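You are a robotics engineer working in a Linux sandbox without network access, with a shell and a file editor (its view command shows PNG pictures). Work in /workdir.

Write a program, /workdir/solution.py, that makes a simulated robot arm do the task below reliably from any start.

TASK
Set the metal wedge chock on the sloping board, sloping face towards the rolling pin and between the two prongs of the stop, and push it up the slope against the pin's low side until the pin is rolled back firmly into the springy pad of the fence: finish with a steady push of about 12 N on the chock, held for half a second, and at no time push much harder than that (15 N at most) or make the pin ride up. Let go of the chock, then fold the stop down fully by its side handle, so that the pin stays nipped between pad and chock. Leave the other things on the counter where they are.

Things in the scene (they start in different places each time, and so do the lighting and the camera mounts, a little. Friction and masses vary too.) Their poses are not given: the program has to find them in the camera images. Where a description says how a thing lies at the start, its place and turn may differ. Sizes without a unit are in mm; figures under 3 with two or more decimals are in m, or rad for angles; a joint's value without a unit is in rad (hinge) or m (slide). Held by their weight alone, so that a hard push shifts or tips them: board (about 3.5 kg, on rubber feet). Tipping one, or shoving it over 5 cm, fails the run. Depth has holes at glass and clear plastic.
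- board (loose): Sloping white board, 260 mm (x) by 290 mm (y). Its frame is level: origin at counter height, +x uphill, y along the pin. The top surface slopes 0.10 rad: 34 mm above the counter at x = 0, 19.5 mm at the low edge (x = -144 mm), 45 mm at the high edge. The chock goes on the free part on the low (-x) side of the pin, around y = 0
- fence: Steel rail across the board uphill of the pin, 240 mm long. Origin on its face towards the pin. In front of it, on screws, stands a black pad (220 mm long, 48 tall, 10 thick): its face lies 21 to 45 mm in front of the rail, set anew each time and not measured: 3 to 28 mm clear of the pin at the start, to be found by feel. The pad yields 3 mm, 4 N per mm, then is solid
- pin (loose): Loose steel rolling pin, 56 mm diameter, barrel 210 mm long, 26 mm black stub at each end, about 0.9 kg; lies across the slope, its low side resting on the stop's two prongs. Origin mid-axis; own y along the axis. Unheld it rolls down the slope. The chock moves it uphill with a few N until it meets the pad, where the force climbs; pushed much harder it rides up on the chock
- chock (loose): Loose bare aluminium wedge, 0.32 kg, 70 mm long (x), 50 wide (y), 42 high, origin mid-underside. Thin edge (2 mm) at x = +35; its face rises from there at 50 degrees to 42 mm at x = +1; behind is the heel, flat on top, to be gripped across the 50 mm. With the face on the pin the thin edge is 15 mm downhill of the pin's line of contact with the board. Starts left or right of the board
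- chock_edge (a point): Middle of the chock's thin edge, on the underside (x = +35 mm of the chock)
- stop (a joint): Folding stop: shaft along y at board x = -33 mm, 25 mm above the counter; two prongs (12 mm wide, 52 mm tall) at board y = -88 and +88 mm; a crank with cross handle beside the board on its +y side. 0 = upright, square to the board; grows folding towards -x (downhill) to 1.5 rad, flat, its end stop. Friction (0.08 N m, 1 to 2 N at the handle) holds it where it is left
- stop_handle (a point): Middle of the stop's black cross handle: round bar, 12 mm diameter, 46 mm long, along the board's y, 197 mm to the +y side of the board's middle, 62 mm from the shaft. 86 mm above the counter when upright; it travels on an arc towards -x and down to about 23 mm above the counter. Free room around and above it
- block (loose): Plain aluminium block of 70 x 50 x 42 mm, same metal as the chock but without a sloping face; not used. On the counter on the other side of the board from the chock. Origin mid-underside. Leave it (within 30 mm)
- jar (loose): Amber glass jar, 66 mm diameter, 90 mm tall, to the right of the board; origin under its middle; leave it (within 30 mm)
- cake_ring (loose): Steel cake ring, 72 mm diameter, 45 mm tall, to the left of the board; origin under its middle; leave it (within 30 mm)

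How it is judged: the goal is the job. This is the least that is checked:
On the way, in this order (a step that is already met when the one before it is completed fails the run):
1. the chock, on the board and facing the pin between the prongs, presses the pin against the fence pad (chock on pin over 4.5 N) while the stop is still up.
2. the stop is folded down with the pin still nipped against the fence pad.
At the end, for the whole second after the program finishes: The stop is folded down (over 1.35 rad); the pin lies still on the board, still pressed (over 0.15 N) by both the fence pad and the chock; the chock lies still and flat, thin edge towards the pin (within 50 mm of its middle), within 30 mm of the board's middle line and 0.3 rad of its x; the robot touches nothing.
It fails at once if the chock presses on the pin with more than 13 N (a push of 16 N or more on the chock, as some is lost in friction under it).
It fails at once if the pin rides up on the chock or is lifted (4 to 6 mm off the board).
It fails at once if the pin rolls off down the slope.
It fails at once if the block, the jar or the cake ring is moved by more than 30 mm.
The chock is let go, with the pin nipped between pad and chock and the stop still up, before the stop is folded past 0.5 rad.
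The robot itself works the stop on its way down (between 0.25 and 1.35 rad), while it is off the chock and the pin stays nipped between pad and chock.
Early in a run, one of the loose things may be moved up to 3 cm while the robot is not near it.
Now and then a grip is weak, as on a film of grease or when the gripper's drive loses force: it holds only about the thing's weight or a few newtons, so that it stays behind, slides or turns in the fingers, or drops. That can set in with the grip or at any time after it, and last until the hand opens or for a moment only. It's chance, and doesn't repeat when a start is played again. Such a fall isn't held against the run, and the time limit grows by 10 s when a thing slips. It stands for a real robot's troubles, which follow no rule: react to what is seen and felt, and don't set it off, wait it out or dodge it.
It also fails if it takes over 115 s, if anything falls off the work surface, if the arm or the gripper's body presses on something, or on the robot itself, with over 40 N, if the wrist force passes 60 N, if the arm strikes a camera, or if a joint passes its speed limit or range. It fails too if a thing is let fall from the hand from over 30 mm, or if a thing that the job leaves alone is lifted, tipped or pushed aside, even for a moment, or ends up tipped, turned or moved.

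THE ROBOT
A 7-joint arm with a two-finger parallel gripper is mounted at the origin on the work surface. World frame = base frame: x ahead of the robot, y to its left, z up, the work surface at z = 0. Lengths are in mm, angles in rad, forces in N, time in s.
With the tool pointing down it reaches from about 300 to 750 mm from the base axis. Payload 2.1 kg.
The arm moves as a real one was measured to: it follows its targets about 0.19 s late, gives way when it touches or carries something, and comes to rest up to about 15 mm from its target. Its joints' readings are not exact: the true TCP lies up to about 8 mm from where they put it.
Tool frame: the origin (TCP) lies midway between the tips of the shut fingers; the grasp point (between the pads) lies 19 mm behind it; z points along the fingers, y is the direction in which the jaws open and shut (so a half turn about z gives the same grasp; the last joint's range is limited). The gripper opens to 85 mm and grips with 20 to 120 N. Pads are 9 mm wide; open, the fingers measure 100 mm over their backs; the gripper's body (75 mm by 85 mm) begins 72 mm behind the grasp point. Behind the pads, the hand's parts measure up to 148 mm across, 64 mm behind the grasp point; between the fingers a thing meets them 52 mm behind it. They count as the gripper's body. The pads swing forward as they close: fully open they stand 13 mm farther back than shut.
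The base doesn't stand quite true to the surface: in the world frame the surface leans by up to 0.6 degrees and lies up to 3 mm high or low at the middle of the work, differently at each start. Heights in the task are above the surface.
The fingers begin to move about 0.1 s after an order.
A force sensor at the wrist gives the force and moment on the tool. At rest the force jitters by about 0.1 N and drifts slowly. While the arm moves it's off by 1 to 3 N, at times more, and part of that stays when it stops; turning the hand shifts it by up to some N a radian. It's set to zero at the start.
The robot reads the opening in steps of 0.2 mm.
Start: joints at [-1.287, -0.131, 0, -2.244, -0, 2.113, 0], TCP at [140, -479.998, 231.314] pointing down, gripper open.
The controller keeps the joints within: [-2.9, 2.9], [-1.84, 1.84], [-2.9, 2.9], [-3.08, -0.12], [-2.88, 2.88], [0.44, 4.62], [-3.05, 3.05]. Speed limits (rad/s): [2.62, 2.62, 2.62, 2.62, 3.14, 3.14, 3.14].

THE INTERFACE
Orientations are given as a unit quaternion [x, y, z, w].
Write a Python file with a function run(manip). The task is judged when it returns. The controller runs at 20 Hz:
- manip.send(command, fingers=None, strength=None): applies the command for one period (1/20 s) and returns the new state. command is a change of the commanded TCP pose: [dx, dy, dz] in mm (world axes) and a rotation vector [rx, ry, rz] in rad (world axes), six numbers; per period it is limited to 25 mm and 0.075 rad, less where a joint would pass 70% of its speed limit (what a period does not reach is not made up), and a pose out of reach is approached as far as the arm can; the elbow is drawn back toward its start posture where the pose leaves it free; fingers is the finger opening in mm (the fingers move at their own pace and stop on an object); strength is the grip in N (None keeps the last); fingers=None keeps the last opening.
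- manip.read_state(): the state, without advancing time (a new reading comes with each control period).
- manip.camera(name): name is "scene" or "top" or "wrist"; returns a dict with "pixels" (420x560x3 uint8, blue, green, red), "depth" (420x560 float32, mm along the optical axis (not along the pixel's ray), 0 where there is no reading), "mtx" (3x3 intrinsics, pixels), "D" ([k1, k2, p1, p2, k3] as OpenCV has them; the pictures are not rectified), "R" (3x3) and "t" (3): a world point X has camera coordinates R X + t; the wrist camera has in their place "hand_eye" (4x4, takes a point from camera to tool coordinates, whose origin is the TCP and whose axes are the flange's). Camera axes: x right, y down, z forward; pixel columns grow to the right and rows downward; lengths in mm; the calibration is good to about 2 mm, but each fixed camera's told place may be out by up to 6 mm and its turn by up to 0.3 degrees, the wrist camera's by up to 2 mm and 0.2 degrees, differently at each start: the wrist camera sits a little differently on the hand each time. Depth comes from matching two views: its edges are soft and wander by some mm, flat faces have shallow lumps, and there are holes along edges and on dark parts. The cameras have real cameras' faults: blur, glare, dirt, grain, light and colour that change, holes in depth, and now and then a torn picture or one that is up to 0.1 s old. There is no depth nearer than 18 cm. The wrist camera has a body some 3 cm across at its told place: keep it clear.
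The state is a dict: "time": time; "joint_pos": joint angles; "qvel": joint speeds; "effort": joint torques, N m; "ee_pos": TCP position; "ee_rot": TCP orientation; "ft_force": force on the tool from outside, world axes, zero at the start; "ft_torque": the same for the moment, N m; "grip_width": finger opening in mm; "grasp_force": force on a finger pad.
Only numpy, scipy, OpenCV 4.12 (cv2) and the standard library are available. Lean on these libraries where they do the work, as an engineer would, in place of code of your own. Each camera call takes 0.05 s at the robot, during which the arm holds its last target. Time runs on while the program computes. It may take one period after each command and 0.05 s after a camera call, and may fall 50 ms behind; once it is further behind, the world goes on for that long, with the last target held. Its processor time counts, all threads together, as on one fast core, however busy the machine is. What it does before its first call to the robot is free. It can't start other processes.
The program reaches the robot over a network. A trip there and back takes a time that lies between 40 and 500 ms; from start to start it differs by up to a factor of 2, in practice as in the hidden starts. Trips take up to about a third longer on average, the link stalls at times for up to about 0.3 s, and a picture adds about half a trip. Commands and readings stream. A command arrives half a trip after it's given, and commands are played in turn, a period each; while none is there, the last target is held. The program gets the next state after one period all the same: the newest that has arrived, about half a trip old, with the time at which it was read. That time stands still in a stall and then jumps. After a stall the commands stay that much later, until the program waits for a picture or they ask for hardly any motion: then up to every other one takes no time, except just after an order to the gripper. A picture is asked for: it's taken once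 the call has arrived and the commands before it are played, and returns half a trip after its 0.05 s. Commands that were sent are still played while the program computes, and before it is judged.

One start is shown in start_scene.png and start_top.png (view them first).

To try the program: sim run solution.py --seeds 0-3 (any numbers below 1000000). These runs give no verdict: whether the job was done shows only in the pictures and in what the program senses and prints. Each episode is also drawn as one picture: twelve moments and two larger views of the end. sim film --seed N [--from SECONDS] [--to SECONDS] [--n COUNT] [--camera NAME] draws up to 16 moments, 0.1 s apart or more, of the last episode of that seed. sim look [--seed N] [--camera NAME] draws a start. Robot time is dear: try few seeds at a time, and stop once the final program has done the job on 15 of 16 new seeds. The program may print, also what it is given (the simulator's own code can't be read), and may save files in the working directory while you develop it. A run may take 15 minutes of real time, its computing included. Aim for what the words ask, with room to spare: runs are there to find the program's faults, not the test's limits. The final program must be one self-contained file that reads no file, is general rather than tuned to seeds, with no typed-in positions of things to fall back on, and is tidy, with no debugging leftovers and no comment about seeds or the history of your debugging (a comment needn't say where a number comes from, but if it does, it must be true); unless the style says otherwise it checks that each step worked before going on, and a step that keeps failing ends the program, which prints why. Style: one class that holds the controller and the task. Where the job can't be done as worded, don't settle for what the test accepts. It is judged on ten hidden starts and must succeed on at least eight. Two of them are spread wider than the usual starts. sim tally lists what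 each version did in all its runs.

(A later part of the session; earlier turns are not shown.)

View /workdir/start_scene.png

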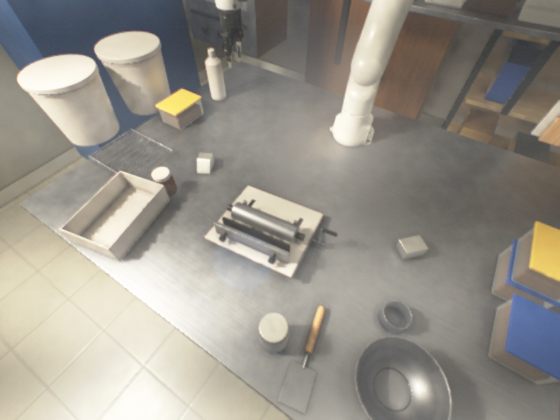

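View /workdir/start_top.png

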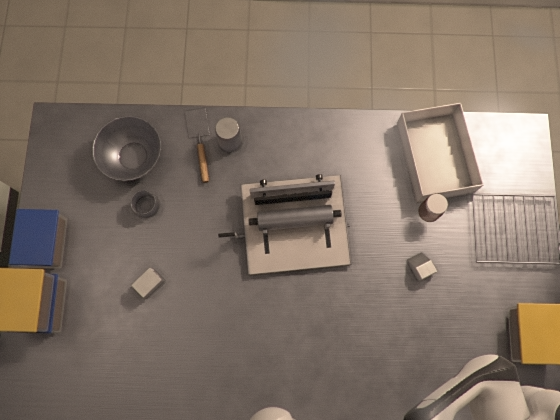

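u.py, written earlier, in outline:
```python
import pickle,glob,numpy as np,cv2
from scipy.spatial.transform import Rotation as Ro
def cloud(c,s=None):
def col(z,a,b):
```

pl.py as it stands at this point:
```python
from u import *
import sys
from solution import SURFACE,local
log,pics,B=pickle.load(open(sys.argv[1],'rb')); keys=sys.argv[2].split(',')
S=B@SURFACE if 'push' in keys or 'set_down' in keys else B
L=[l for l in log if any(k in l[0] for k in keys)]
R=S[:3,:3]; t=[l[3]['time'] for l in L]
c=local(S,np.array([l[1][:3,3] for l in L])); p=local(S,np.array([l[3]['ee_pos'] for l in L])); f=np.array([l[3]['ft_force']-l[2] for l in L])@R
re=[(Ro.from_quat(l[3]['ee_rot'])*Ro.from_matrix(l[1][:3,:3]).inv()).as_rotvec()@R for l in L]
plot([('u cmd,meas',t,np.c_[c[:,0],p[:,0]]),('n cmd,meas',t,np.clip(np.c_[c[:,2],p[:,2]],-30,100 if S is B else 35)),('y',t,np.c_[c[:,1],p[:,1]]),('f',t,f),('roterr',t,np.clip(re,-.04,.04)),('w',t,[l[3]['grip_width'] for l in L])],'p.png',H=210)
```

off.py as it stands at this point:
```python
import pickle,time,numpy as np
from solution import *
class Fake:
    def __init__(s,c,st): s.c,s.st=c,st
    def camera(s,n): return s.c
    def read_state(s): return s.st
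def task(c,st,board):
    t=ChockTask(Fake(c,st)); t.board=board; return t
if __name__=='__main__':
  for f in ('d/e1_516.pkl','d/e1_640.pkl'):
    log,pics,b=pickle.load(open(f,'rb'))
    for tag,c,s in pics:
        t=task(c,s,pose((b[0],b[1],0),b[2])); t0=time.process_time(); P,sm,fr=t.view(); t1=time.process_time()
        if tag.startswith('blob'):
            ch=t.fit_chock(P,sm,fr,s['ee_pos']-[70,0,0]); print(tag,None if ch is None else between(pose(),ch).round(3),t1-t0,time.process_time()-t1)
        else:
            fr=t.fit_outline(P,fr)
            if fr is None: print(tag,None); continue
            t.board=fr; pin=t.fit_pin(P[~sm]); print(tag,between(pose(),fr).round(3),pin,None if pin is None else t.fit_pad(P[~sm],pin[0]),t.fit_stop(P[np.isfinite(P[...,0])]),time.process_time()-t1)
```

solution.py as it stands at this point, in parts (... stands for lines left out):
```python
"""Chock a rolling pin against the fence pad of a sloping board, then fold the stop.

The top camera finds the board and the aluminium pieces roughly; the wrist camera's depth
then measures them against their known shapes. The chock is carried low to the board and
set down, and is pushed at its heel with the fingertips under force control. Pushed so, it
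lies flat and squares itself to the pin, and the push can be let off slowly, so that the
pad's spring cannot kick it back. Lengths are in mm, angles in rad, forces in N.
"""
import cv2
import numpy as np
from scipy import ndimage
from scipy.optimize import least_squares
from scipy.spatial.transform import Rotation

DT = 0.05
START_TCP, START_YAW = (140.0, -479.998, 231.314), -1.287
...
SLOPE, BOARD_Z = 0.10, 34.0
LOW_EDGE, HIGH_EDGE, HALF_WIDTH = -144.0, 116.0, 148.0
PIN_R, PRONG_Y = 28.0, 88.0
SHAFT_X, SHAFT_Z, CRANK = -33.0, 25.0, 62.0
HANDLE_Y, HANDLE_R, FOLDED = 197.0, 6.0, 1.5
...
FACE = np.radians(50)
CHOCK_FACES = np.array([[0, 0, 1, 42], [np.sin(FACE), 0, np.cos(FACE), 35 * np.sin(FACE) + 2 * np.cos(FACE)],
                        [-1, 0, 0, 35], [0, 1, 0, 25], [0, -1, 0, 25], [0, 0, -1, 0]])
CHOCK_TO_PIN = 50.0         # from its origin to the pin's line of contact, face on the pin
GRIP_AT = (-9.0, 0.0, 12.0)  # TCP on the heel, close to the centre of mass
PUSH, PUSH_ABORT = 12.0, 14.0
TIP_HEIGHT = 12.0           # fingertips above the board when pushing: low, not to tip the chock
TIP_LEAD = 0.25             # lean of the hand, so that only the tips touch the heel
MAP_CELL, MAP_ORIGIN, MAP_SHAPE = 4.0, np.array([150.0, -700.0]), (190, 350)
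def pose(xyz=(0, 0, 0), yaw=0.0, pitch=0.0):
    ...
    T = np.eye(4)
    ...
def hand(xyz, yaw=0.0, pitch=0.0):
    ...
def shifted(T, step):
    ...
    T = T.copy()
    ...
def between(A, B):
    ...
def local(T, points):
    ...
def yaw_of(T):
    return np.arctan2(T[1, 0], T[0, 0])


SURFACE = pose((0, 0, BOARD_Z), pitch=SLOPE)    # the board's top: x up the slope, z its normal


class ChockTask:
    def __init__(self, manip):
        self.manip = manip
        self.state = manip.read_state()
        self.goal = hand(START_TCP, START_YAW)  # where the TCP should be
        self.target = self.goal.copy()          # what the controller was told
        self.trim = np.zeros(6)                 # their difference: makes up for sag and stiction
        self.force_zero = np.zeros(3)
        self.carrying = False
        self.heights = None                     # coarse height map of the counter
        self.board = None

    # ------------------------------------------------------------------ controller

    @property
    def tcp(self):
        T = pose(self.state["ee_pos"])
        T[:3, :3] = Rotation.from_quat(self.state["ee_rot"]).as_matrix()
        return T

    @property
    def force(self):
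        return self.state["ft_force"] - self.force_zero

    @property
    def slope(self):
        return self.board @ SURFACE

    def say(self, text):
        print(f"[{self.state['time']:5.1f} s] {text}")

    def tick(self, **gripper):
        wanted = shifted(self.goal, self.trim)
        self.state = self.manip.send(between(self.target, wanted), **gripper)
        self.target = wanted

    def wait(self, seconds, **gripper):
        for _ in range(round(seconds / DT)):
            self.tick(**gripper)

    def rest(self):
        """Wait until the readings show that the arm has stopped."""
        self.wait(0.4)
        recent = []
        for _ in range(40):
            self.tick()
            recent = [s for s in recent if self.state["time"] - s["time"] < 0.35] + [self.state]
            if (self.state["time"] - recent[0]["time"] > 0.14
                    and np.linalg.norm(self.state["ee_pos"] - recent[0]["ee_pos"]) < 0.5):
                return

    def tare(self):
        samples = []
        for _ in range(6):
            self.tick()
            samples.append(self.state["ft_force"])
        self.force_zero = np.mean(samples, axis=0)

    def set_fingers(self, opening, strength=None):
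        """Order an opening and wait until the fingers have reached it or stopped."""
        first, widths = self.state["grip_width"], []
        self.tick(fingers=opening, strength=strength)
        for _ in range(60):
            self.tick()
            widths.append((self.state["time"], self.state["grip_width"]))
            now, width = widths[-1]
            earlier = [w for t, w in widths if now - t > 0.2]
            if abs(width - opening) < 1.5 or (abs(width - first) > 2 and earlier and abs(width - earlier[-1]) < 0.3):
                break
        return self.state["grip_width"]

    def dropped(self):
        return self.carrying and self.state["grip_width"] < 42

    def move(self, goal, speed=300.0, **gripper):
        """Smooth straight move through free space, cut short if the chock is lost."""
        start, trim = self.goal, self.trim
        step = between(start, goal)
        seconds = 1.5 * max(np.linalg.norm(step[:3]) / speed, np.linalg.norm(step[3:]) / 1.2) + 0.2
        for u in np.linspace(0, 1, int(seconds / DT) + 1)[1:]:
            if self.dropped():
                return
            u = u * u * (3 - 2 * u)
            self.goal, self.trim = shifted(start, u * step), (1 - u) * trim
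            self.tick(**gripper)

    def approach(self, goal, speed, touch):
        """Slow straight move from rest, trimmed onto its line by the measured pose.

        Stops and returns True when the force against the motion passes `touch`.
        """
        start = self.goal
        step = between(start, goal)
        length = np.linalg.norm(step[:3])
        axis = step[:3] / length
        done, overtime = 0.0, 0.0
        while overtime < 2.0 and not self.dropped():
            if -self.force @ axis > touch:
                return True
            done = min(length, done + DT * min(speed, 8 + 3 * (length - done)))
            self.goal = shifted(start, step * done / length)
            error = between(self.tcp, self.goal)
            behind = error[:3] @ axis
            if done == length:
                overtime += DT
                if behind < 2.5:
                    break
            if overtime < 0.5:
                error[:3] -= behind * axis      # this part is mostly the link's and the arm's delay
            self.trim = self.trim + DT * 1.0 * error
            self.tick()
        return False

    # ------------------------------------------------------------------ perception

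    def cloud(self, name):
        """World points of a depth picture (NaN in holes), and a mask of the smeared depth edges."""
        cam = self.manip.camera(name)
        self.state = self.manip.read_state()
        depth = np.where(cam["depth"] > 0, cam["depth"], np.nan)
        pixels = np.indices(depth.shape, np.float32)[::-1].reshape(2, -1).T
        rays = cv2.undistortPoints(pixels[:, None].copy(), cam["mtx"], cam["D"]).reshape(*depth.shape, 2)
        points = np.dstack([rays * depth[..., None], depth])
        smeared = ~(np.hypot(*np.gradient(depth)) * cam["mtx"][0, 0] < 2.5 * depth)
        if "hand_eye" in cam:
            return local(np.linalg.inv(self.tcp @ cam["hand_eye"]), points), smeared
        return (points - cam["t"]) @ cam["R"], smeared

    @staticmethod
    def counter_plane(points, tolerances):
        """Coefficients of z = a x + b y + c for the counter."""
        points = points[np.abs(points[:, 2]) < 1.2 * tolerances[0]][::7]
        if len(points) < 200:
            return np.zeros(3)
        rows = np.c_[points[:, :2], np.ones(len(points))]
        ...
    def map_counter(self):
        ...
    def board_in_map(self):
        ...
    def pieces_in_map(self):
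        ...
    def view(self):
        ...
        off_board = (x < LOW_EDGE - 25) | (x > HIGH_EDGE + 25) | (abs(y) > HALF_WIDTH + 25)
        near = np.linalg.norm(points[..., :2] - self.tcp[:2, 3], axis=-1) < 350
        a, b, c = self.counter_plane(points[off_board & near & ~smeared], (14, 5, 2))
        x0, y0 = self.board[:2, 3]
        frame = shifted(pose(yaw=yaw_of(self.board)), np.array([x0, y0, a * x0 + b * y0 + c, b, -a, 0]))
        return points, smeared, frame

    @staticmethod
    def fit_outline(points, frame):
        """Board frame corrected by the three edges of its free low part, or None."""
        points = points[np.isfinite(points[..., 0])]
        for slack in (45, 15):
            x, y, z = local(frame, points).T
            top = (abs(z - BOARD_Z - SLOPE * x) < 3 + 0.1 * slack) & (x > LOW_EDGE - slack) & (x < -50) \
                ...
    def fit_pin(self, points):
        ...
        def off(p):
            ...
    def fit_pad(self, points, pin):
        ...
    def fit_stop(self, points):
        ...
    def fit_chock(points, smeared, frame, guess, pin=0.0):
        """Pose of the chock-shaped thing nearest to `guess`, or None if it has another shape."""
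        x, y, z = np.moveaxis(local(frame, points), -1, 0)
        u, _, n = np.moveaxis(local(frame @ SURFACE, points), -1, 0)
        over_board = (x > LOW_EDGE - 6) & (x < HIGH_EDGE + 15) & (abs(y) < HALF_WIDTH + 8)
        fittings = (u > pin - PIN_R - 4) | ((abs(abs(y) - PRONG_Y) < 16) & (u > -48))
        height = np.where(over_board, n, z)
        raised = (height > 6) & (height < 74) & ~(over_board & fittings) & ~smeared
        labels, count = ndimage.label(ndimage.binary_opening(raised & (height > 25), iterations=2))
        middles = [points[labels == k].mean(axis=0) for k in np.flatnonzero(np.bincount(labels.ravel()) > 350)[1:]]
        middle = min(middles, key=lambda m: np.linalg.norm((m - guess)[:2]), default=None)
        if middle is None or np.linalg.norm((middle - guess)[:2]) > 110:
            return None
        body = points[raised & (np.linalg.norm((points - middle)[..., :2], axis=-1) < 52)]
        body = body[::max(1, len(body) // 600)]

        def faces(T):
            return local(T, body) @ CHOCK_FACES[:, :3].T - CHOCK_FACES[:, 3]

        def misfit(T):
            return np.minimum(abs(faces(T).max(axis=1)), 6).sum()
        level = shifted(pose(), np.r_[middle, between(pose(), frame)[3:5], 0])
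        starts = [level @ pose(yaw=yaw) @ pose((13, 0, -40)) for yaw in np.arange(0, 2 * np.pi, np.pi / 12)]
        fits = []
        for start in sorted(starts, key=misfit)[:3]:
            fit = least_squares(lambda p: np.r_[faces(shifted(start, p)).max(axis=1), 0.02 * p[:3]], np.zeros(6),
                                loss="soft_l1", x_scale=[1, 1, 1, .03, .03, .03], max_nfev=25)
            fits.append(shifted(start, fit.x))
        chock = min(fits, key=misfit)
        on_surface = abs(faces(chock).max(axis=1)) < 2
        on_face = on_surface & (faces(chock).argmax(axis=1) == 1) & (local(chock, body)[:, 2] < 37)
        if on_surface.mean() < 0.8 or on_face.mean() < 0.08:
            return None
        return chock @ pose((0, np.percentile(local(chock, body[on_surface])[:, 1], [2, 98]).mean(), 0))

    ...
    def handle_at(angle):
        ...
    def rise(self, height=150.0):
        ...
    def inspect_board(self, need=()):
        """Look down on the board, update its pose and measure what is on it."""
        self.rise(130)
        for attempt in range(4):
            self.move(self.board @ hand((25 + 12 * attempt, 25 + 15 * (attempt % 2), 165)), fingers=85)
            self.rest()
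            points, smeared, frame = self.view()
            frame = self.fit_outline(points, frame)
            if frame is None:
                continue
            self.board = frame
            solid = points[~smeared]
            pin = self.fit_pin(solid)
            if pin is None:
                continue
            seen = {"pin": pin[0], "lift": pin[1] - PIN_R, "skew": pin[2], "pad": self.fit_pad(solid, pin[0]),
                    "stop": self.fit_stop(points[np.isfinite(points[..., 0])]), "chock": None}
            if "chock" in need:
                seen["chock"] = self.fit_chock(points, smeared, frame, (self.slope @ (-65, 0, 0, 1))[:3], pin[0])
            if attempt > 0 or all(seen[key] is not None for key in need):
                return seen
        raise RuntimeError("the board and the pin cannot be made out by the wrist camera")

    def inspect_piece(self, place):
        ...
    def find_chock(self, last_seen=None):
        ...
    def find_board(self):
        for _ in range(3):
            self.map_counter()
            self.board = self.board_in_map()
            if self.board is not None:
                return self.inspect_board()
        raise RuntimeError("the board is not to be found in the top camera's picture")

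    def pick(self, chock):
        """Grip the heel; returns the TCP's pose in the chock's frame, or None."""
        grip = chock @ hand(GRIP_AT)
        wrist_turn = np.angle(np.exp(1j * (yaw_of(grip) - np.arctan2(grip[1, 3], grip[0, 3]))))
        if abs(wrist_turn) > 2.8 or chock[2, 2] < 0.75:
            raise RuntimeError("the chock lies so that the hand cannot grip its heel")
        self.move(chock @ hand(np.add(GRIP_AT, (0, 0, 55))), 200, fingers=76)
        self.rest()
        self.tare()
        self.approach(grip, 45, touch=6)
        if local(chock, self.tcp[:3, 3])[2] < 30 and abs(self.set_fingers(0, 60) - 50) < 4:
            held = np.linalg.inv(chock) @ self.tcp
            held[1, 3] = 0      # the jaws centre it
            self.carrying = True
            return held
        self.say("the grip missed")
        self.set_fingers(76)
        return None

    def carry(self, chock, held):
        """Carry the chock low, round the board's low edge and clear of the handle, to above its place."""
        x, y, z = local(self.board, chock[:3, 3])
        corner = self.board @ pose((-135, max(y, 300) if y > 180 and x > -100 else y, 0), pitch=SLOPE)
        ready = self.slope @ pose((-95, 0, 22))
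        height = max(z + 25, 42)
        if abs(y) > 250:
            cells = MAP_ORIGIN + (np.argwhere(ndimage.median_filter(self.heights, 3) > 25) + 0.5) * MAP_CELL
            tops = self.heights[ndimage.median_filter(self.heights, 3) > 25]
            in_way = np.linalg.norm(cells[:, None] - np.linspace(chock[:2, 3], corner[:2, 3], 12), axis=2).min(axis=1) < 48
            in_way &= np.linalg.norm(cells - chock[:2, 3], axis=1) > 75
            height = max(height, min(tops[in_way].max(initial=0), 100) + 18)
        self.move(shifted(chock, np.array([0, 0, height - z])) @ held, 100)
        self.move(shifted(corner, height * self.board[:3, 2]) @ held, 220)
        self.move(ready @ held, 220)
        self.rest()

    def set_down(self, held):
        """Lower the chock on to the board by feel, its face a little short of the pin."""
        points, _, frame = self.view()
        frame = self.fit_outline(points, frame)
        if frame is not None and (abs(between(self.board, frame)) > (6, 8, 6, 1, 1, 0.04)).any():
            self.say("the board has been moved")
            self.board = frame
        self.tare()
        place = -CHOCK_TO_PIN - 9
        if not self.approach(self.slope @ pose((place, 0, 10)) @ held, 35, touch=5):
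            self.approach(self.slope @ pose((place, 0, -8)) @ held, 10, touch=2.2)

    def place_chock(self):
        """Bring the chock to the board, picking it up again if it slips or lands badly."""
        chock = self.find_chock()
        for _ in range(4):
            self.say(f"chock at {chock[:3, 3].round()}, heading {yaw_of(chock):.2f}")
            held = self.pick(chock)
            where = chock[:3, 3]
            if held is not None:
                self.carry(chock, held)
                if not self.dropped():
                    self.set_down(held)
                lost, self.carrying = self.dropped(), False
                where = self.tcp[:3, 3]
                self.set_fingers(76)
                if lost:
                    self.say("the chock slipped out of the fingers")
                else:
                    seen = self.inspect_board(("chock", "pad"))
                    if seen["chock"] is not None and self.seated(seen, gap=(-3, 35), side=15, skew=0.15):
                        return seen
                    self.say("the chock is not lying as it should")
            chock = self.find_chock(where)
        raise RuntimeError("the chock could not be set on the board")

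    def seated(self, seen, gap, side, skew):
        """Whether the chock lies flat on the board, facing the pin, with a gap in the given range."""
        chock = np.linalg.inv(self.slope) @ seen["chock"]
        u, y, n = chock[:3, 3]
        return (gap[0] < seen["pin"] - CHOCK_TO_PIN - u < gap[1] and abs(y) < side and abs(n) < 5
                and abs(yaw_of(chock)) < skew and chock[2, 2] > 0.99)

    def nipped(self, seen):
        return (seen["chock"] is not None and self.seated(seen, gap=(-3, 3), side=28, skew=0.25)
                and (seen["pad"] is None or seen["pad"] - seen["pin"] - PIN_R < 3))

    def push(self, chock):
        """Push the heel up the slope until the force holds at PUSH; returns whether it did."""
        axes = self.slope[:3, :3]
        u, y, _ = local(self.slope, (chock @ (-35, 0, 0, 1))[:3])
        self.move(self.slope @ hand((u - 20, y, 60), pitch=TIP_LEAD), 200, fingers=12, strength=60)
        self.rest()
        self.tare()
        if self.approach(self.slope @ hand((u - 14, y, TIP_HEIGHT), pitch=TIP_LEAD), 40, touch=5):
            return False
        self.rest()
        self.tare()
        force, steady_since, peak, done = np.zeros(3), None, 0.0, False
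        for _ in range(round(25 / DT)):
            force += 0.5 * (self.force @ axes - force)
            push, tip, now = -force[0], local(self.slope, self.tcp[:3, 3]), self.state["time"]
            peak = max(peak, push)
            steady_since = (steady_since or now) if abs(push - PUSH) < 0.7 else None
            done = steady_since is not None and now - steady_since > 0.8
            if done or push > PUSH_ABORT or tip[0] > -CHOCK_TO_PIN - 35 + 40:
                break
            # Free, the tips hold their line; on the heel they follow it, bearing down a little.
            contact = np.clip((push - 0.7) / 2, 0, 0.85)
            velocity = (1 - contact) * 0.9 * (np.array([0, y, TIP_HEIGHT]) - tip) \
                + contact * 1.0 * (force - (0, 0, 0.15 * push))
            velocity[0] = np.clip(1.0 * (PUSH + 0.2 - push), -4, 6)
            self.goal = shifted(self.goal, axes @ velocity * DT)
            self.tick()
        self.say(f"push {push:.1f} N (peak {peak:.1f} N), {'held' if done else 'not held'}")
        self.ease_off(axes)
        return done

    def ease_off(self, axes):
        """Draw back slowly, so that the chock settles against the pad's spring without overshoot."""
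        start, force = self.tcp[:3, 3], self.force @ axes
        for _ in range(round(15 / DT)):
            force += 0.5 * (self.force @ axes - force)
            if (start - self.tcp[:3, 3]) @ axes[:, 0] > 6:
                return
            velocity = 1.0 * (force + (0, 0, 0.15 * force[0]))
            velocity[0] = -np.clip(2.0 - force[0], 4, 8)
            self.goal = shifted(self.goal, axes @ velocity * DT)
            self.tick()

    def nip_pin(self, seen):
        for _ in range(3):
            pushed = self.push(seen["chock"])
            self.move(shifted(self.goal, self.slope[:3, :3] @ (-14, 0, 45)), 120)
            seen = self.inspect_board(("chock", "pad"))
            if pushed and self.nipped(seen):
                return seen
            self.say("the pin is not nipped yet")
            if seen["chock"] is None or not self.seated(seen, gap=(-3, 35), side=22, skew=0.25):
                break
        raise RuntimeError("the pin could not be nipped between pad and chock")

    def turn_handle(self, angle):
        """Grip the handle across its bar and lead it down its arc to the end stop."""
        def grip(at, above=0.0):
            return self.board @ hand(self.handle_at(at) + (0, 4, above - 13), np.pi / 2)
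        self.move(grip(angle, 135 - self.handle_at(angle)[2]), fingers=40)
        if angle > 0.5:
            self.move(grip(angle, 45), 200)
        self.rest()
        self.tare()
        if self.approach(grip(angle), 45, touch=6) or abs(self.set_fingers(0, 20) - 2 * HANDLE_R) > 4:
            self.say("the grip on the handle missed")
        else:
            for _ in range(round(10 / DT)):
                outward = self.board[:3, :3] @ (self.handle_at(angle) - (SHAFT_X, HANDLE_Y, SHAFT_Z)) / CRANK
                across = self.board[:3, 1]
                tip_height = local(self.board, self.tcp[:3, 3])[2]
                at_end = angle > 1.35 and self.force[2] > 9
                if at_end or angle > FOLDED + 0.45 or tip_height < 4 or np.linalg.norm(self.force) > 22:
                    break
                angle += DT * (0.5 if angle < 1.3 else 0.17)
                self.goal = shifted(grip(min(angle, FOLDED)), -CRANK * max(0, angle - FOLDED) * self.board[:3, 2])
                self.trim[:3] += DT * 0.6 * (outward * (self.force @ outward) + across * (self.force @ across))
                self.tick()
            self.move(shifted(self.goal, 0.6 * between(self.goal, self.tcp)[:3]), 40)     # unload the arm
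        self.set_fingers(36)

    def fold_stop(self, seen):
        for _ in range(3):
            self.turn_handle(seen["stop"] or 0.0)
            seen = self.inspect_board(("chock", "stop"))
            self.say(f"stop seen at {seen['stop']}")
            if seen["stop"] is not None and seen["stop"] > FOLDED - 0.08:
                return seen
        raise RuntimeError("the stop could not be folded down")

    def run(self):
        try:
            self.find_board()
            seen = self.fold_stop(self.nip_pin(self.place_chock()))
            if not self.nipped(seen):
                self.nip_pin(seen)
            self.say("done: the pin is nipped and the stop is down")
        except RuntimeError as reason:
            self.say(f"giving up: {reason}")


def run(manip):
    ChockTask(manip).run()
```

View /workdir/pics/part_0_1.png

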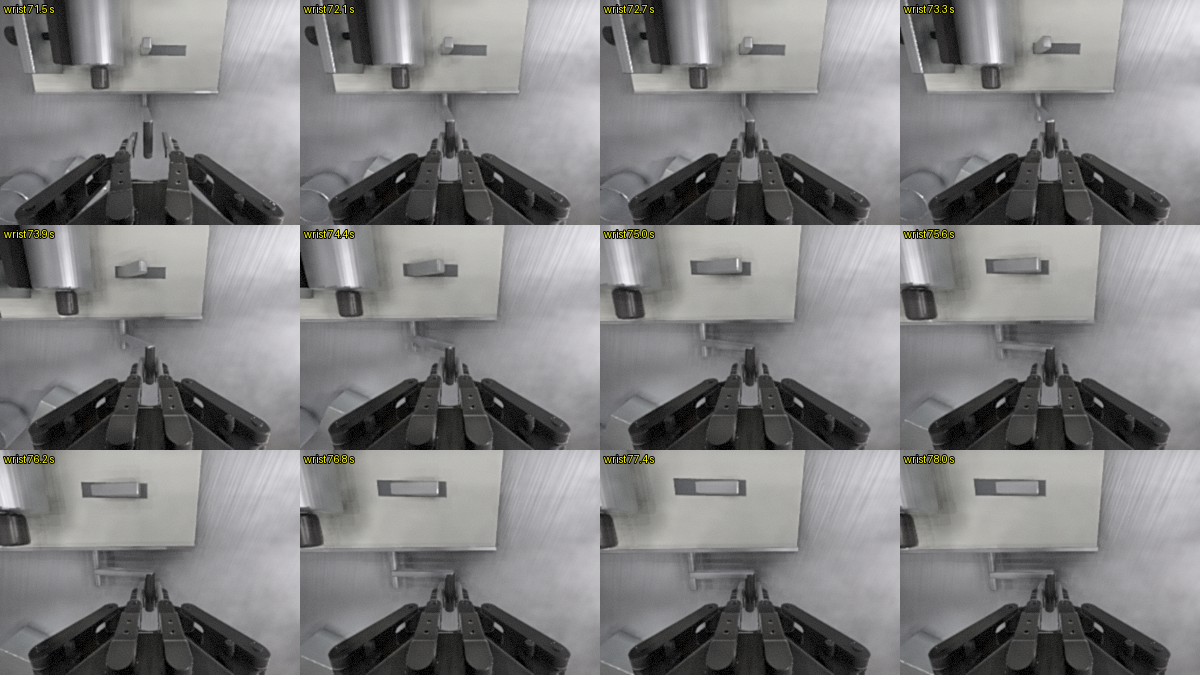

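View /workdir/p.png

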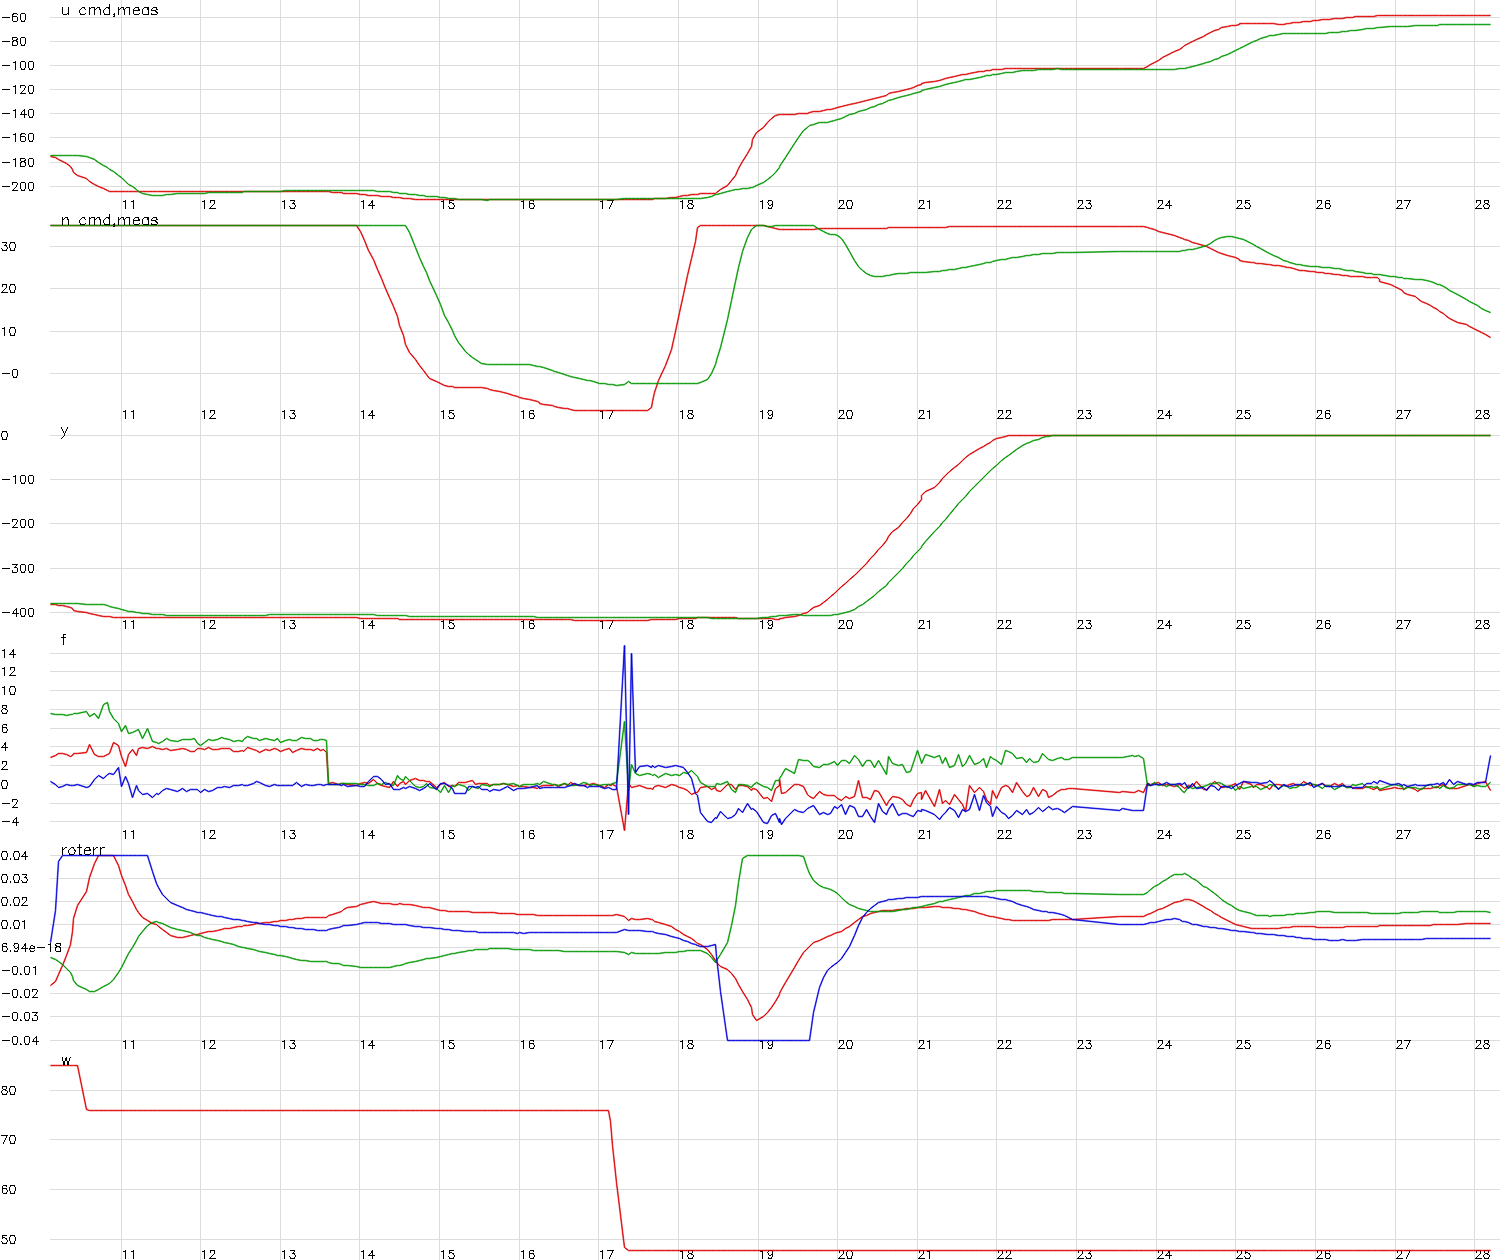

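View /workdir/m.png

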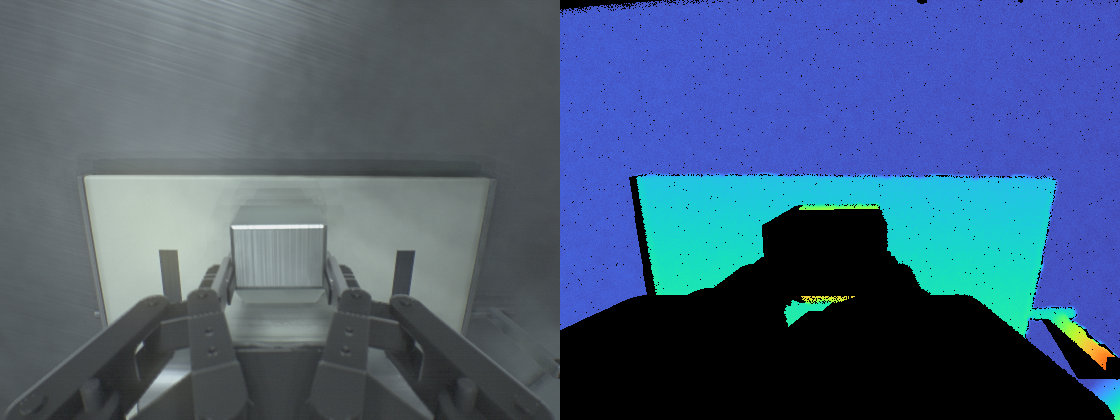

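```bash
cd /workdir; python3 -c "
from u import *
log,pics,B=pickle.load(open('d/r_1857576.pkl','rb'))
lim=np.array([2.62]*4+[3.14]*3)
for l in log:
    v=abs(l[3]['qvel'])/lim
    if v.max()>.5: print(round(l[3]['time'],2),l[0][1:3],v.round(2),l[3]['joint_pos'].round(2))
print(log[-1][3]['ee_pos']-log[-1][1][:3,3])
"
```

```text
36.12 ['approach', 'push'] [0.52 0.04 0.51 0.   0.07 0.07 0.07] [ 0.72 -0.16 -0.6  -2.95  0.45  3.18 -0.62]
36.16 ['approach', 'push'] [0.55 0.03 0.54 0.   0.05 0.06 0.05] [ 0.77 -0.15 -0.66 -2.95  0.46  3.19 -0.63]
36.21 ['approach', 'push'] [0.58 0.03 0.58 0.01 0.01 0.06 0.03] [ 0.85 -0.15 -0.73 -2.95  0.46  3.2  -0.63]
36.26 ['approach', 'push'] [0.61 0.02 0.61 0.01 0.   0.06 0.01] [ 0.93 -0.15 -0.81 -2.95  0.46  3.21 -0.64]
36.31 ['approach', 'push'] [0.63 0.02 0.63 0.01 0.   0.06 0.  ] [ 1.01 -0.14 -0.89 -2.95  0.46  3.22 -0.64]
36.35 ['approach', 'push'] [0.64 0.02 0.65 0.01 0.01 0.06 0.  ] [ 1.08 -0.14 -0.96 -2.95  0.46  3.23 -0.64]
36.4 ['approach', 'push'] [0.64 0.01 0.66 0.01 0.06 0.05 0.  ] [ 1.16 -0.14 -1.05 -2.95  0.45  3.23 -0.64]
36.46 ['approach', 'push'] [0.61 0.01 0.64 0.02 0.09 0.05 0.02] [ 1.25 -0.14 -1.15 -2.94  0.44  3.24 -0.63]
36.51 ['approach', 'push'] [0.55 0.01 0.58 0.01 0.09 0.04 0.04] [ 1.33 -0.14 -1.23 -2.94  0.43  3.25 -0.63]
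36.52 ['approach', 'push'] [0.53 0.01 0.56 0.01 0.09 0.04 0.04] [ 1.34 -0.13 -1.24 -2.94  0.42  3.25 -0.63]
62.82 ['wait', 'rest'] [0.54 0.22 0.28 0.41 0.44 0.2  0.22] [ 1.28 -0.59 -1.25 -2.6  -0.77  2.46  0.37]
62.87 ['wait', 'rest'] [0.62 0.25 0.37 0.43 0.4  0.2  0.2 ] [ 1.36 -0.56 -1.29 -2.55 -0.71  2.43  0.34]
62.92 ['wait', 'rest'] [0.67 0.25 0.45 0.44 0.35 0.19 0.17] [ 1.44 -0.52 -1.35 -2.49 -0.65  2.4   0.31]
62.97 ['wait', 'rest'] [0.7  0.23 0.5  0.42 0.28 0.19 0.13] [ 1.53 -0.49 -1.41 -2.44 -0.6   2.37  0.29]
63.02 ['wait', 'rest'] [0.71 0.2  0.53 0.41 0.21 0.19 0.09] [ 1.62 -0.46 -1.48 -2.38 -0.56  2.34  0.27]
63.07 ['rest', 'inspect_board'] [0.68 0.15 0.51 0.38 0.14 0.19 0.04] [ 1.72 -0.44 -1.55 -2.33 -0.54  2.31  0.26]
63.12 ['rest', 'inspect_board'] [0.59 0.1  0.43 0.34 0.08 0.18 0.01] [ 1.8  -0.42 -1.61 -2.28 -0.52  2.28  0.25]
[ 1.02528169 -0.48400476 -5.67770111]
```

```bash
cd /workdir; cat > kin.py <<'E'
import numpy as np
A=[0,0,0,82.5,-82.5,0,88];D=[333,0,316,0,384,0,0];AL=[0,-1,1,1,-1,1,1]
def fk(q,L=0):
    T=np.eye(4);Ts=[]
    for a,d,al,t in zip(A,D,AL,q):
        al*=np.pi/2;c,s,ca,sa=np.cos(t),np.sin(t),np.cos(al),np.sin(al)
        T=T@np.array([[c,-s,0,a],[s*ca,c*ca,-sa,-d*sa],[s*sa,c*sa,ca,d*ca],[0,0,0,1]]);Ts.append(T)
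    E=np.eye(4);E[2,3]=107+L
    return T@E,Ts
E
python3 -c "
from u import *
from kin import *
from scipy.optimize import least_squares as ls
L=fk([-1.287,-0.131,0,-2.244,0,2.113,0])[0][2,3]-231.314; print(L)
for r in (330,350,380,420):
  for th in (0,.1,.16,.22,.35):
    f=lambda x:np.r_[fk([0,x[0],0,x[1],0,x[2],0],L)[0][[0,2],3]-[r,32],100*(x[2]+x[1]-x[0]-th)]
    print(r,th,ls(f,[0,-2.7,2.7]).x.round(2),end='; ')
  print()
log,pics,B=pickle.load(open('d/r_1857576.pkl','rb'))
t=[l[3]['time'] for l in log]
plot([('q',t,[l[3]['joint_pos'] for l in log])],'p.png',H=600)
"; sim film --seed 1 --from 40 --to 52 --n 2 --camera wrist;  sim film --seed 1 --from 40 --to 52 --n 2 --camera scene
```

View /workdir/p.png

```text
191.26883267878256
330 0 [-0.17 -2.95  2.77]; 330 0.1 [-0.21 -3.04  2.93]; 330 0.16 [-0.22 -3.09  3.03]; 330 0.22 [-0.22 -3.13  3.13]; 330 0.35 [-0.16 -3.22  3.41]; 
350 0 [-0.12 -2.89  2.76]; 350 0.1 [-0.16 -2.97  2.92]; 350 0.16 [-0.17 -3.02  3.02]; 350 0.22 [-0.16 -3.07  3.13]; 350 0.35 [-0.11 -3.16  3.4 ]; 
380 0 [-0.05 -2.79  2.74]; 380 0.1 [-0.08 -2.88  2.9 ]; 380 0.16 [-0.09 -2.93  3.  ]; 380 0.22 [-0.09 -2.98  3.11]; 380 0.35 [-0.05 -3.07  3.37]; 
420 0 [ 0.05 -2.67  2.71]; 420 0.1 [ 0.01 -2.76  2.87]; 420 0.16 [ 0.   -2.81  2.97]; 420 0.22 [-0.   -2.86  3.08]; 420 0.35 [ 0.02 -2.95  3.32]; 
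picture: /workdir/pics/part_1_1.png
picture: /workdir/pics/part_2_1.png
```

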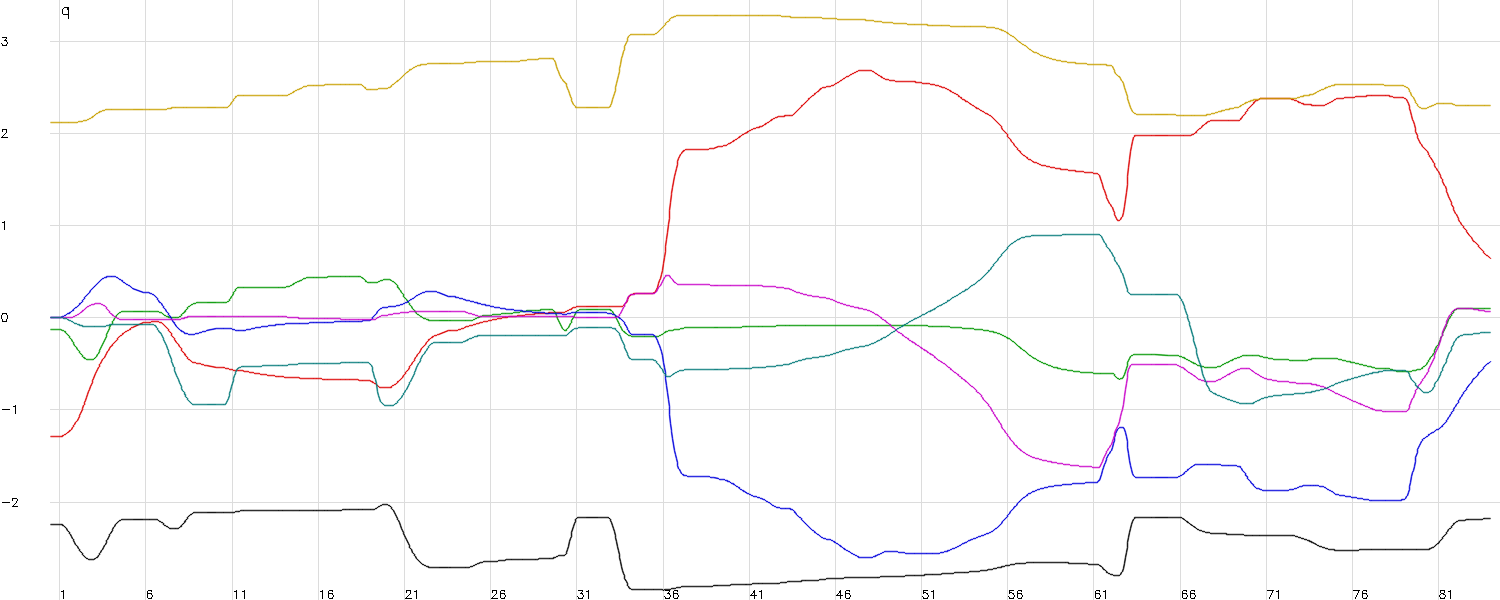

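```bash
cd /workdir; cp solution.py v1_fingertip.py; python3 - <<'E'
s=open('solution.py').read()
def rep(a,b):
    global s
    assert s.count(a)==1,a
    s=s.replace(a,b)
def cut(a,b,new):
    global s
    i=s.index(a); j=s.index(b,i); s=s[:i]+new+s[j:]
cut('The top camera finds','"""\nimport cv2','''The top camera finds the board and the aluminium pieces roughly; the wrist camera then
measures them against their known shapes. The chock is carried low to the board, set down
by feel and pushed up the slope under force control. It is let go gradually, so that the
pad's spring cannot kick it back. Each step is checked with the wrist camera and repeated
if it did not work. Lengths are in mm, angles in rad, forces in N.
''')
cut('GRIP_AT =','MAP_CELL,','''CHOCK_WEIGHT = 3.1
GRIP_AT = (-11.0, 0.0, 12.0)    # TCP on the heel, close to the centre of mass

PUSH, PUSH_ABORT = 12.0, 14.0
BEAR_DOWN = 1.0             # keeps the chock on the board while it is pushed
''')
rep('''        self.carrying = False
        self.heights''','''        self.carrying = False
        self.picture = None                     # the last one, with its camera's pose
        self.heights''')
rep('''        self.wait(0.4)
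        recent''','''        self.wait(0.35)
        recent''')
rep('''recent[0]["ee_pos"]) < 0.5)''','''recent[0]["ee_pos"]) < 1.2)''')
rep('''        for _ in range(6):
            self.tick()
            samples''','''        for _ in range(5):
            self.tick()
            samples''')
rep('''            done = min(length, done + DT * min(speed, 8 + 3 * (length - done)))
''','''            advance = min(length - done, DT * min(speed, 10 + 3 * (length - done)))
            done = min(length, done + advance + 1e-9)
            self.trim[:3] += 2.5 * axis * advance / length      # stiction leaves the arm short
''')
rep("if behind < 2.5:","if behind < 3:")
rep('''    # ------------------------------------------------------------------ perception
''','''    def relax(self, share):
        """Take that share of the pressure out of the arm, which is held up by a contact."""
        self.goal, self.trim = self.target.copy(), np.zeros(6)
        self.move(shifted(self.goal, share * between(self.goal, self.tcp)), 60)

    # ------------------------------------------------------------------ perception
''')
cut('''        if "hand_eye" in cam:''','''    @staticmethod
    def counter_plane''','''        if "hand_eye" not in cam:
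            return (points - cam["t"]) @ cam["R"], smeared
        self.picture = cam, self.tcp @ cam["hand_eye"]
        return local(np.linalg.inv(self.picture[1]), points), smeared

''')
rep('''        return chock @ pose((0, np.percentile(local(chock, body[on_surface])[:, 1], [2, 98]).mean(), 0))
''','''        chock = chock @ pose((0, np.percentile(local(chock, body[on_surface])[:, 1], [2, 98]).mean(), 0))
        for support in (frame, frame @ SURFACE):    # what it lies flat on gives its tilt best
            lying = np.linalg.inv(support) @ chock
            if abs(lying[2, 3]) < 4 and lying[2, 2] > np.cos(0.06):
                return support @ pose((*lying[:2, 3], 0), yaw_of(lying))
        return chock

    def chock_twist(self, chock):
        """Turn of the chock from the given pose, by the edges of its top in the last colour picture."""
        cam, eye = self.picture
        grey = cv2.GaussianBlur(cv2.cvtColor(cam["pixels"], cv2.COLOR_BGR2GRAY).astype(np.float32), (0, 0), 0.8)
        x, y = np.meshgrid(np.arange(-42, 8, 0.5), np.arange(-21, 21.1, 1.0), indexing="ij")
        top = np.stack([x, y, np.full_like(x, 42)], axis=-1).reshape(-1, 3)
        turns, sharpness = np.arange(-0.07, 0.071, 0.0035), []
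        for turn in turns:
            seen = local(np.linalg.inv(chock @ pose(yaw=turn)) @ eye, top)
            pixels = cv2.projectPoints(seen, np.zeros(3), np.zeros(3), cam["mtx"], cam["D"])[0].reshape(*x.shape, 2)
            patch = ndimage.map_coordinates(grey, (pixels[..., 1], pixels[..., 0]), order=1)
            sharpness.append(np.sum(np.diff(patch.mean(axis=1)) ** 2))
        best = np.argmax(ndimage.gaussian_filter1d(sharpness, 2))
        return turns[best] if 0 < best < len(turns) - 1 else 0.0
''')
rep("            if attempt > 0 or all(","            if attempt > 1 or all(")
rep("        self.board = None\n","        self.board = None\n        self.pin = self.pad = None              # their places up the slope\n")
rep('''            if "chock" in need:''','''            self.pin, self.pad = pin[0], seen["pad"] or self.pad
            if "chock" in need:''')
rep("return self.inspect_board()",'return self.inspect_board(("pad",))')
cut('    def pick(self, chock):','    def turn_handle','''    def pick(self, chock):
        """Grip the heel; returns the TCP's pose in the chock's frame, or None."""
        grip = chock @ hand(GRIP_AT, pitch=-SLOPE)      # the hand will be upright on the board
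        wrist_turn = np.angle(np.exp(1j * (yaw_of(grip) - np.arctan2(grip[1, 3], grip[0, 3]))))
        if abs(wrist_turn) > 2.8 or chock[2, 2] < 0.75:
            raise RuntimeError("the chock lies so that the hand cannot grip its heel")
        self.move(shifted(grip, 50 * chock[:3, 2]), 200, fingers=76)
        self.rest()
        self.tare()
        self.approach(grip, 45, touch=6)
        if local(chock, self.tcp[:3, 3])[2] < 30 and abs(self.set_fingers(0, 60) - 49) < 4:
            held = np.linalg.inv(chock) @ self.tcp
            held[1, 3] = 0      # the jaws centre it
            self.carrying = True
            return held
        self.say("the grip missed")
        return None

    def carry(self, chock, held):
        """Carry the chock low, downhill of the handle and the prongs, to above the board's free part."""
        x, y, z = local(self.board, chock[:3, 3])
        corner = self.board @ pose((-112, max(y, 300) if y > 180 and x > -100 else y, 0), pitch=SLOPE)
        height = max(z + 25, 60)
        if abs(y) > 250:
            heights = ndimage.median_filter(self.heights, 3)
            cells = MAP_ORIGIN + (np.argwhere(heights > 40) + 0.5) * MAP_CELL
            path = np.linspace(chock[:2, 3], corner[:2, 3], 12)
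            in_way = (np.linalg.norm(cells[:, None] - path, axis=2).min(axis=1) < 48) \\
                & (np.linalg.norm(cells - chock[:2, 3], axis=1) > 75)
            height = max(height, min(heights[heights > 40][in_way].max(initial=0), 100) + 20)
        self.move(shifted(chock, np.array([0, 0, height - z])) @ held, 120)
        self.move(shifted(corner, height * self.board[:3, 2]) @ held, 220)
        self.move(self.slope @ pose((-97, 0, 35)) @ held, 250)
        self.rest()

    def set_down(self, held):
        """Lower the chock by feel, a little short of the pin; returns the grip, or None if it has slipped."""
        points, _, frame = self.view()
        held = np.linalg.inv(pose(yaw=self.chock_twist(self.tcp @ np.linalg.inv(held)))) @ held
        frame = self.fit_outline(points, frame)
        if frame is not None and (abs(between(self.board, frame)) > (6, 8, 6, 1, 1, 0.04)).any():
            self.say("the board has been moved")
            self.board = frame
        self.tare()
        place = self.pin - CHOCK_TO_PIN - 11
        touched = (self.approach(self.slope @ pose((place - 3, 0, 9)) @ held, 35, touch=5)
                   or self.approach(self.slope @ pose((place, 0, -8)) @ held, 10, touch=2.2))
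        self.force_zero = self.force_zero + (0, 0, CHOCK_WEIGHT)
        height = local(self.slope, (self.tcp @ np.linalg.inv(held))[:3, 3])[2]
        self.say(f"touched down at {height:.1f} mm")
        return held if touched and abs(height) < 4 else None

    def push(self, held):
        """Push the gripped chock up the slope until the force holds at PUSH; returns whether it did."""
        axes, square = self.slope[:3, :3], self.slope @ held
        farthest = (self.pad or 58.0) - PIN_R - CHOCK_TO_PIN + held[0, 3] + 9
        line = local(self.slope, self.tcp[:3, 3])[1]
        force, steady_since, peak = self.force @ axes, None, 0.0
        for _ in range(round(25 / DT)):
            force += 0.5 * (self.force @ axes - force)
            push, now = -force[0], self.state["time"]
            u, y, _ = local(self.slope, self.tcp[:3, 3])
            peak = max(peak, push)
            steady = abs(push - PUSH) < 0.7 and -2 < force[2] < 3.5
            steady_since = (steady_since or now) if steady else None
            if steady and now - steady_since > 0.8:
                self.say(f"push of {push:.1f} N held (peak {peak:.1f} N)")
                return True
            if push > PUSH_ABORT or u > farthest or self.dropped():
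                break
            # If the hand bears the chock up, less of the push is lost under it: then push less.
            wanted = PUSH + 0.2 + 0.7 * min(0, force[2] + 1)
            velocity = np.array([np.clip(1.0 * (wanted - push), -4, 6), 0.6 * force[1] + 0.3 * (line - y),
                                 np.clip(0.5 * (force[2] - BEAR_DOWN), -3, 4)])
            self.goal = shifted(self.goal, axes @ velocity * DT)
            self.trim[3:] += DT * 0.8 * between(self.tcp, square)[3:]
            self.tick()
        self.say(f"the push did not hold (peak {peak:.1f} N)")
        return False

    def let_go(self):
        """Unload the arm and loosen the fingers little by little, then open them."""
        width, start = self.state["grip_width"], self.target.copy()
        unload = 0.8 * between(start, self.tcp)
        self.trim, self.carrying = np.zeros(6), False
        for u in np.linspace(0, 1, 50):
            self.goal = shifted(start, min(1, 1.7 * u) * unload)
            self.tick(fingers=width - 1 + 5 * u)
        self.set_fingers(76)

    def seated(self, chock, gap, side, skew):
        """Whether the chock lies flat on the board, facing the pin, with a gap in the given range."""
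        lying = np.linalg.inv(self.slope) @ chock
        u, y, n = lying[:3, 3]
        return (gap[0] < self.pin - CHOCK_TO_PIN - u < gap[1] and abs(y) < side and abs(n) < 4
                and abs(yaw_of(lying)) < skew and lying[2, 2] > 0.995)

    def nipped(self, seen):
        return (seen["chock"] is not None and self.seated(seen["chock"], gap=(-3, 3), side=26, skew=0.25)
                and (seen["pad"] is None or seen["pad"] - seen["pin"] - PIN_R < 2.8))

    def nip_pin(self, chock):
        """Bring the chock to the pin and push; start again from where it lies if it slips."""
        for _ in range(4):
            self.say(f"chock at {chock[:3, 3].round()}, heading {yaw_of(chock):.2f}")
            held, pushed = self.pick(chock), False
            if held is not None and not self.seated(chock, gap=(-3, 45), side=16, skew=0.1):
                self.carry(chock, held)
                held = None if self.dropped() else self.set_down(held)
            if held is not None:
                pushed = self.push(held)
                self.let_go()
            else:
                self.say("the chock is not in the hand as it should be")
                self.carrying = False
                self.relax(0.6)
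                self.set_fingers(76)
            where = self.tcp[:3, 3]
            if abs(local(self.board, where)[1]) < 60:
                seen = self.inspect_board(("chock", "pad"))
                if pushed and self.nipped(seen):
                    return seen
                chock = seen["chock"]
            if abs(local(self.board, where)[1]) >= 60 or chock is None:
                chock = self.find_chock(where)
        raise RuntimeError("the pin could not be nipped between pad and chock")

''')
rep("above - 13)","above - 8)")
rep("- 2 * HANDLE_R) > 4:","- 2 * HANDLE_R + 1) > 4:")
rep("self.force[2] > 9","self.force[2] > 8")
rep("(0.5 if angle < 1.3 else 0.17)","(0.5 if angle < 1.4 else 0.15)")
rep("angle > 1.35 and","angle > 1.45 and")
rep("            self.move(shifted(self.goal, 0.6 * between(self.goal, self.tcp)[:3]), 40)     # unload the arm\n","            self.relax(0.8)\n")
cut('    def fold_stop','def run(manip)','''    def fold_stop(self, seen):
        angle = seen["stop"] or 0.0
        for _ in range(3):
            self.turn_handle(angle)
            seen = self.inspect_board(("chock", "stop"))
            angle = FOLDED if seen["stop"] is None else seen["stop"]
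            if seen["stop"] is not None and angle > FOLDED - 0.08:
                return seen
            self.say("the stop is not seen to be down yet")
        raise RuntimeError("the stop could not be folded down")

    def run(self):
        try:
            self.find_board()
            seen = self.fold_stop(self.nip_pin(self.find_chock()))
            if not self.nipped(seen):
                raise RuntimeError("the stop is down, but the pin is not seen to be nipped")
            self.say("done: the pin is nipped and the stop is down")
        except RuntimeError as reason:
            self.say(f"giving up: {reason}")


''')
open('solution.py','w').write(s)
h=open('hooks.py').read().replace("    #EXTRA","""    def chock_twist(s,c):
        r=super().chock_twist(c); s.say('  twist %.4f'%r); return r
    #EXTRA""");open('hooks.py','w').write(h)
p=open('pl.py').read().replace("('w',t,[l[3]['grip_width'] for l in L])","('w,gf',t,[(l[3]['grip_width'],l[3]['grasp_force']) for l in L])").replace("Ro.from_matrix(l[1][:3,:3]).inv()","Ro.from_matrix(B[:3,:3]@np.diag([1,-1,-1]) if 'push' in keys else l[1][:3,:3]).inv()")
open('pl.py','w').write(p)
E
python3 - <<'E'
from off import *
log,pics,B=pickle.load(open('d/r_1857576.pkl','rb'))
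w=[p for p in pics if p[0]=='wrist']
for k in (1,3,4,5):
    n,c,s,b=w[k]; t=task(c,s,b); P,sm,fr=t.view(); ch=t.fit_chock(P,sm,fr,s['ee_pos']-[70,0,0],{1:0,3:-1.5}.get(k,20)); t0=time.process_time(); tw=t.chock_twist(ch); print(k,yaw_of(ch)-yaw_of(b),tw,yaw_of(ch)-yaw_of(b)+tw,time.process_time()-t0)
n,c,s,b=w[2]; t=task(c,s,b); t.view()
for d in (-.03,0,.03): print(d,t.chock_twist(t.tcp@np.linalg.inv(hand((-9,0,13)))@pose(yaw=d)))
for f in ('d/e1_516.pkl','d/e1_640.pkl'):
    log,pics,b=pickle.load(open(f,'rb'))
    for tag,c,s in pics[:4]:
        t=task(c,s,pose((b[0],b[1],0),b[2])); ch=t.fit_chock(*t.view(),s['ee_pos']-[70,0,0])
        if ch is not None: print(tag,yaw_of(ch),yaw_of(ch)+t.chock_twist(ch))
E
```

```text
1 -0.485806815445484 0.014000000000000068 -0.4718068154454839 0.07245039600000003
3 0.0063359362482467985 0.0035000000000000586 0.009835936248246857 0.09506738700000006
4 0.03091839793372142 -0.024499999999999966 0.006418397933721454 0.09563804300000012
5 0.01894621545516162 -0.013999999999999957 0.004946215455161662 0.09550171099999982
-0.03 0.04200000000000009
0 0.014000000000000068
0.03 -0.01749999999999996
blob115_170 -0.17517586342968094 -0.1961758634296809
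blob115_110 -0.20176632484817417 -0.1947663248481741
blob128_170 -0.09092080788847419 -0.07692080788847412
blob128_110 -0.06753100225293494 -0.0745310022529349
```

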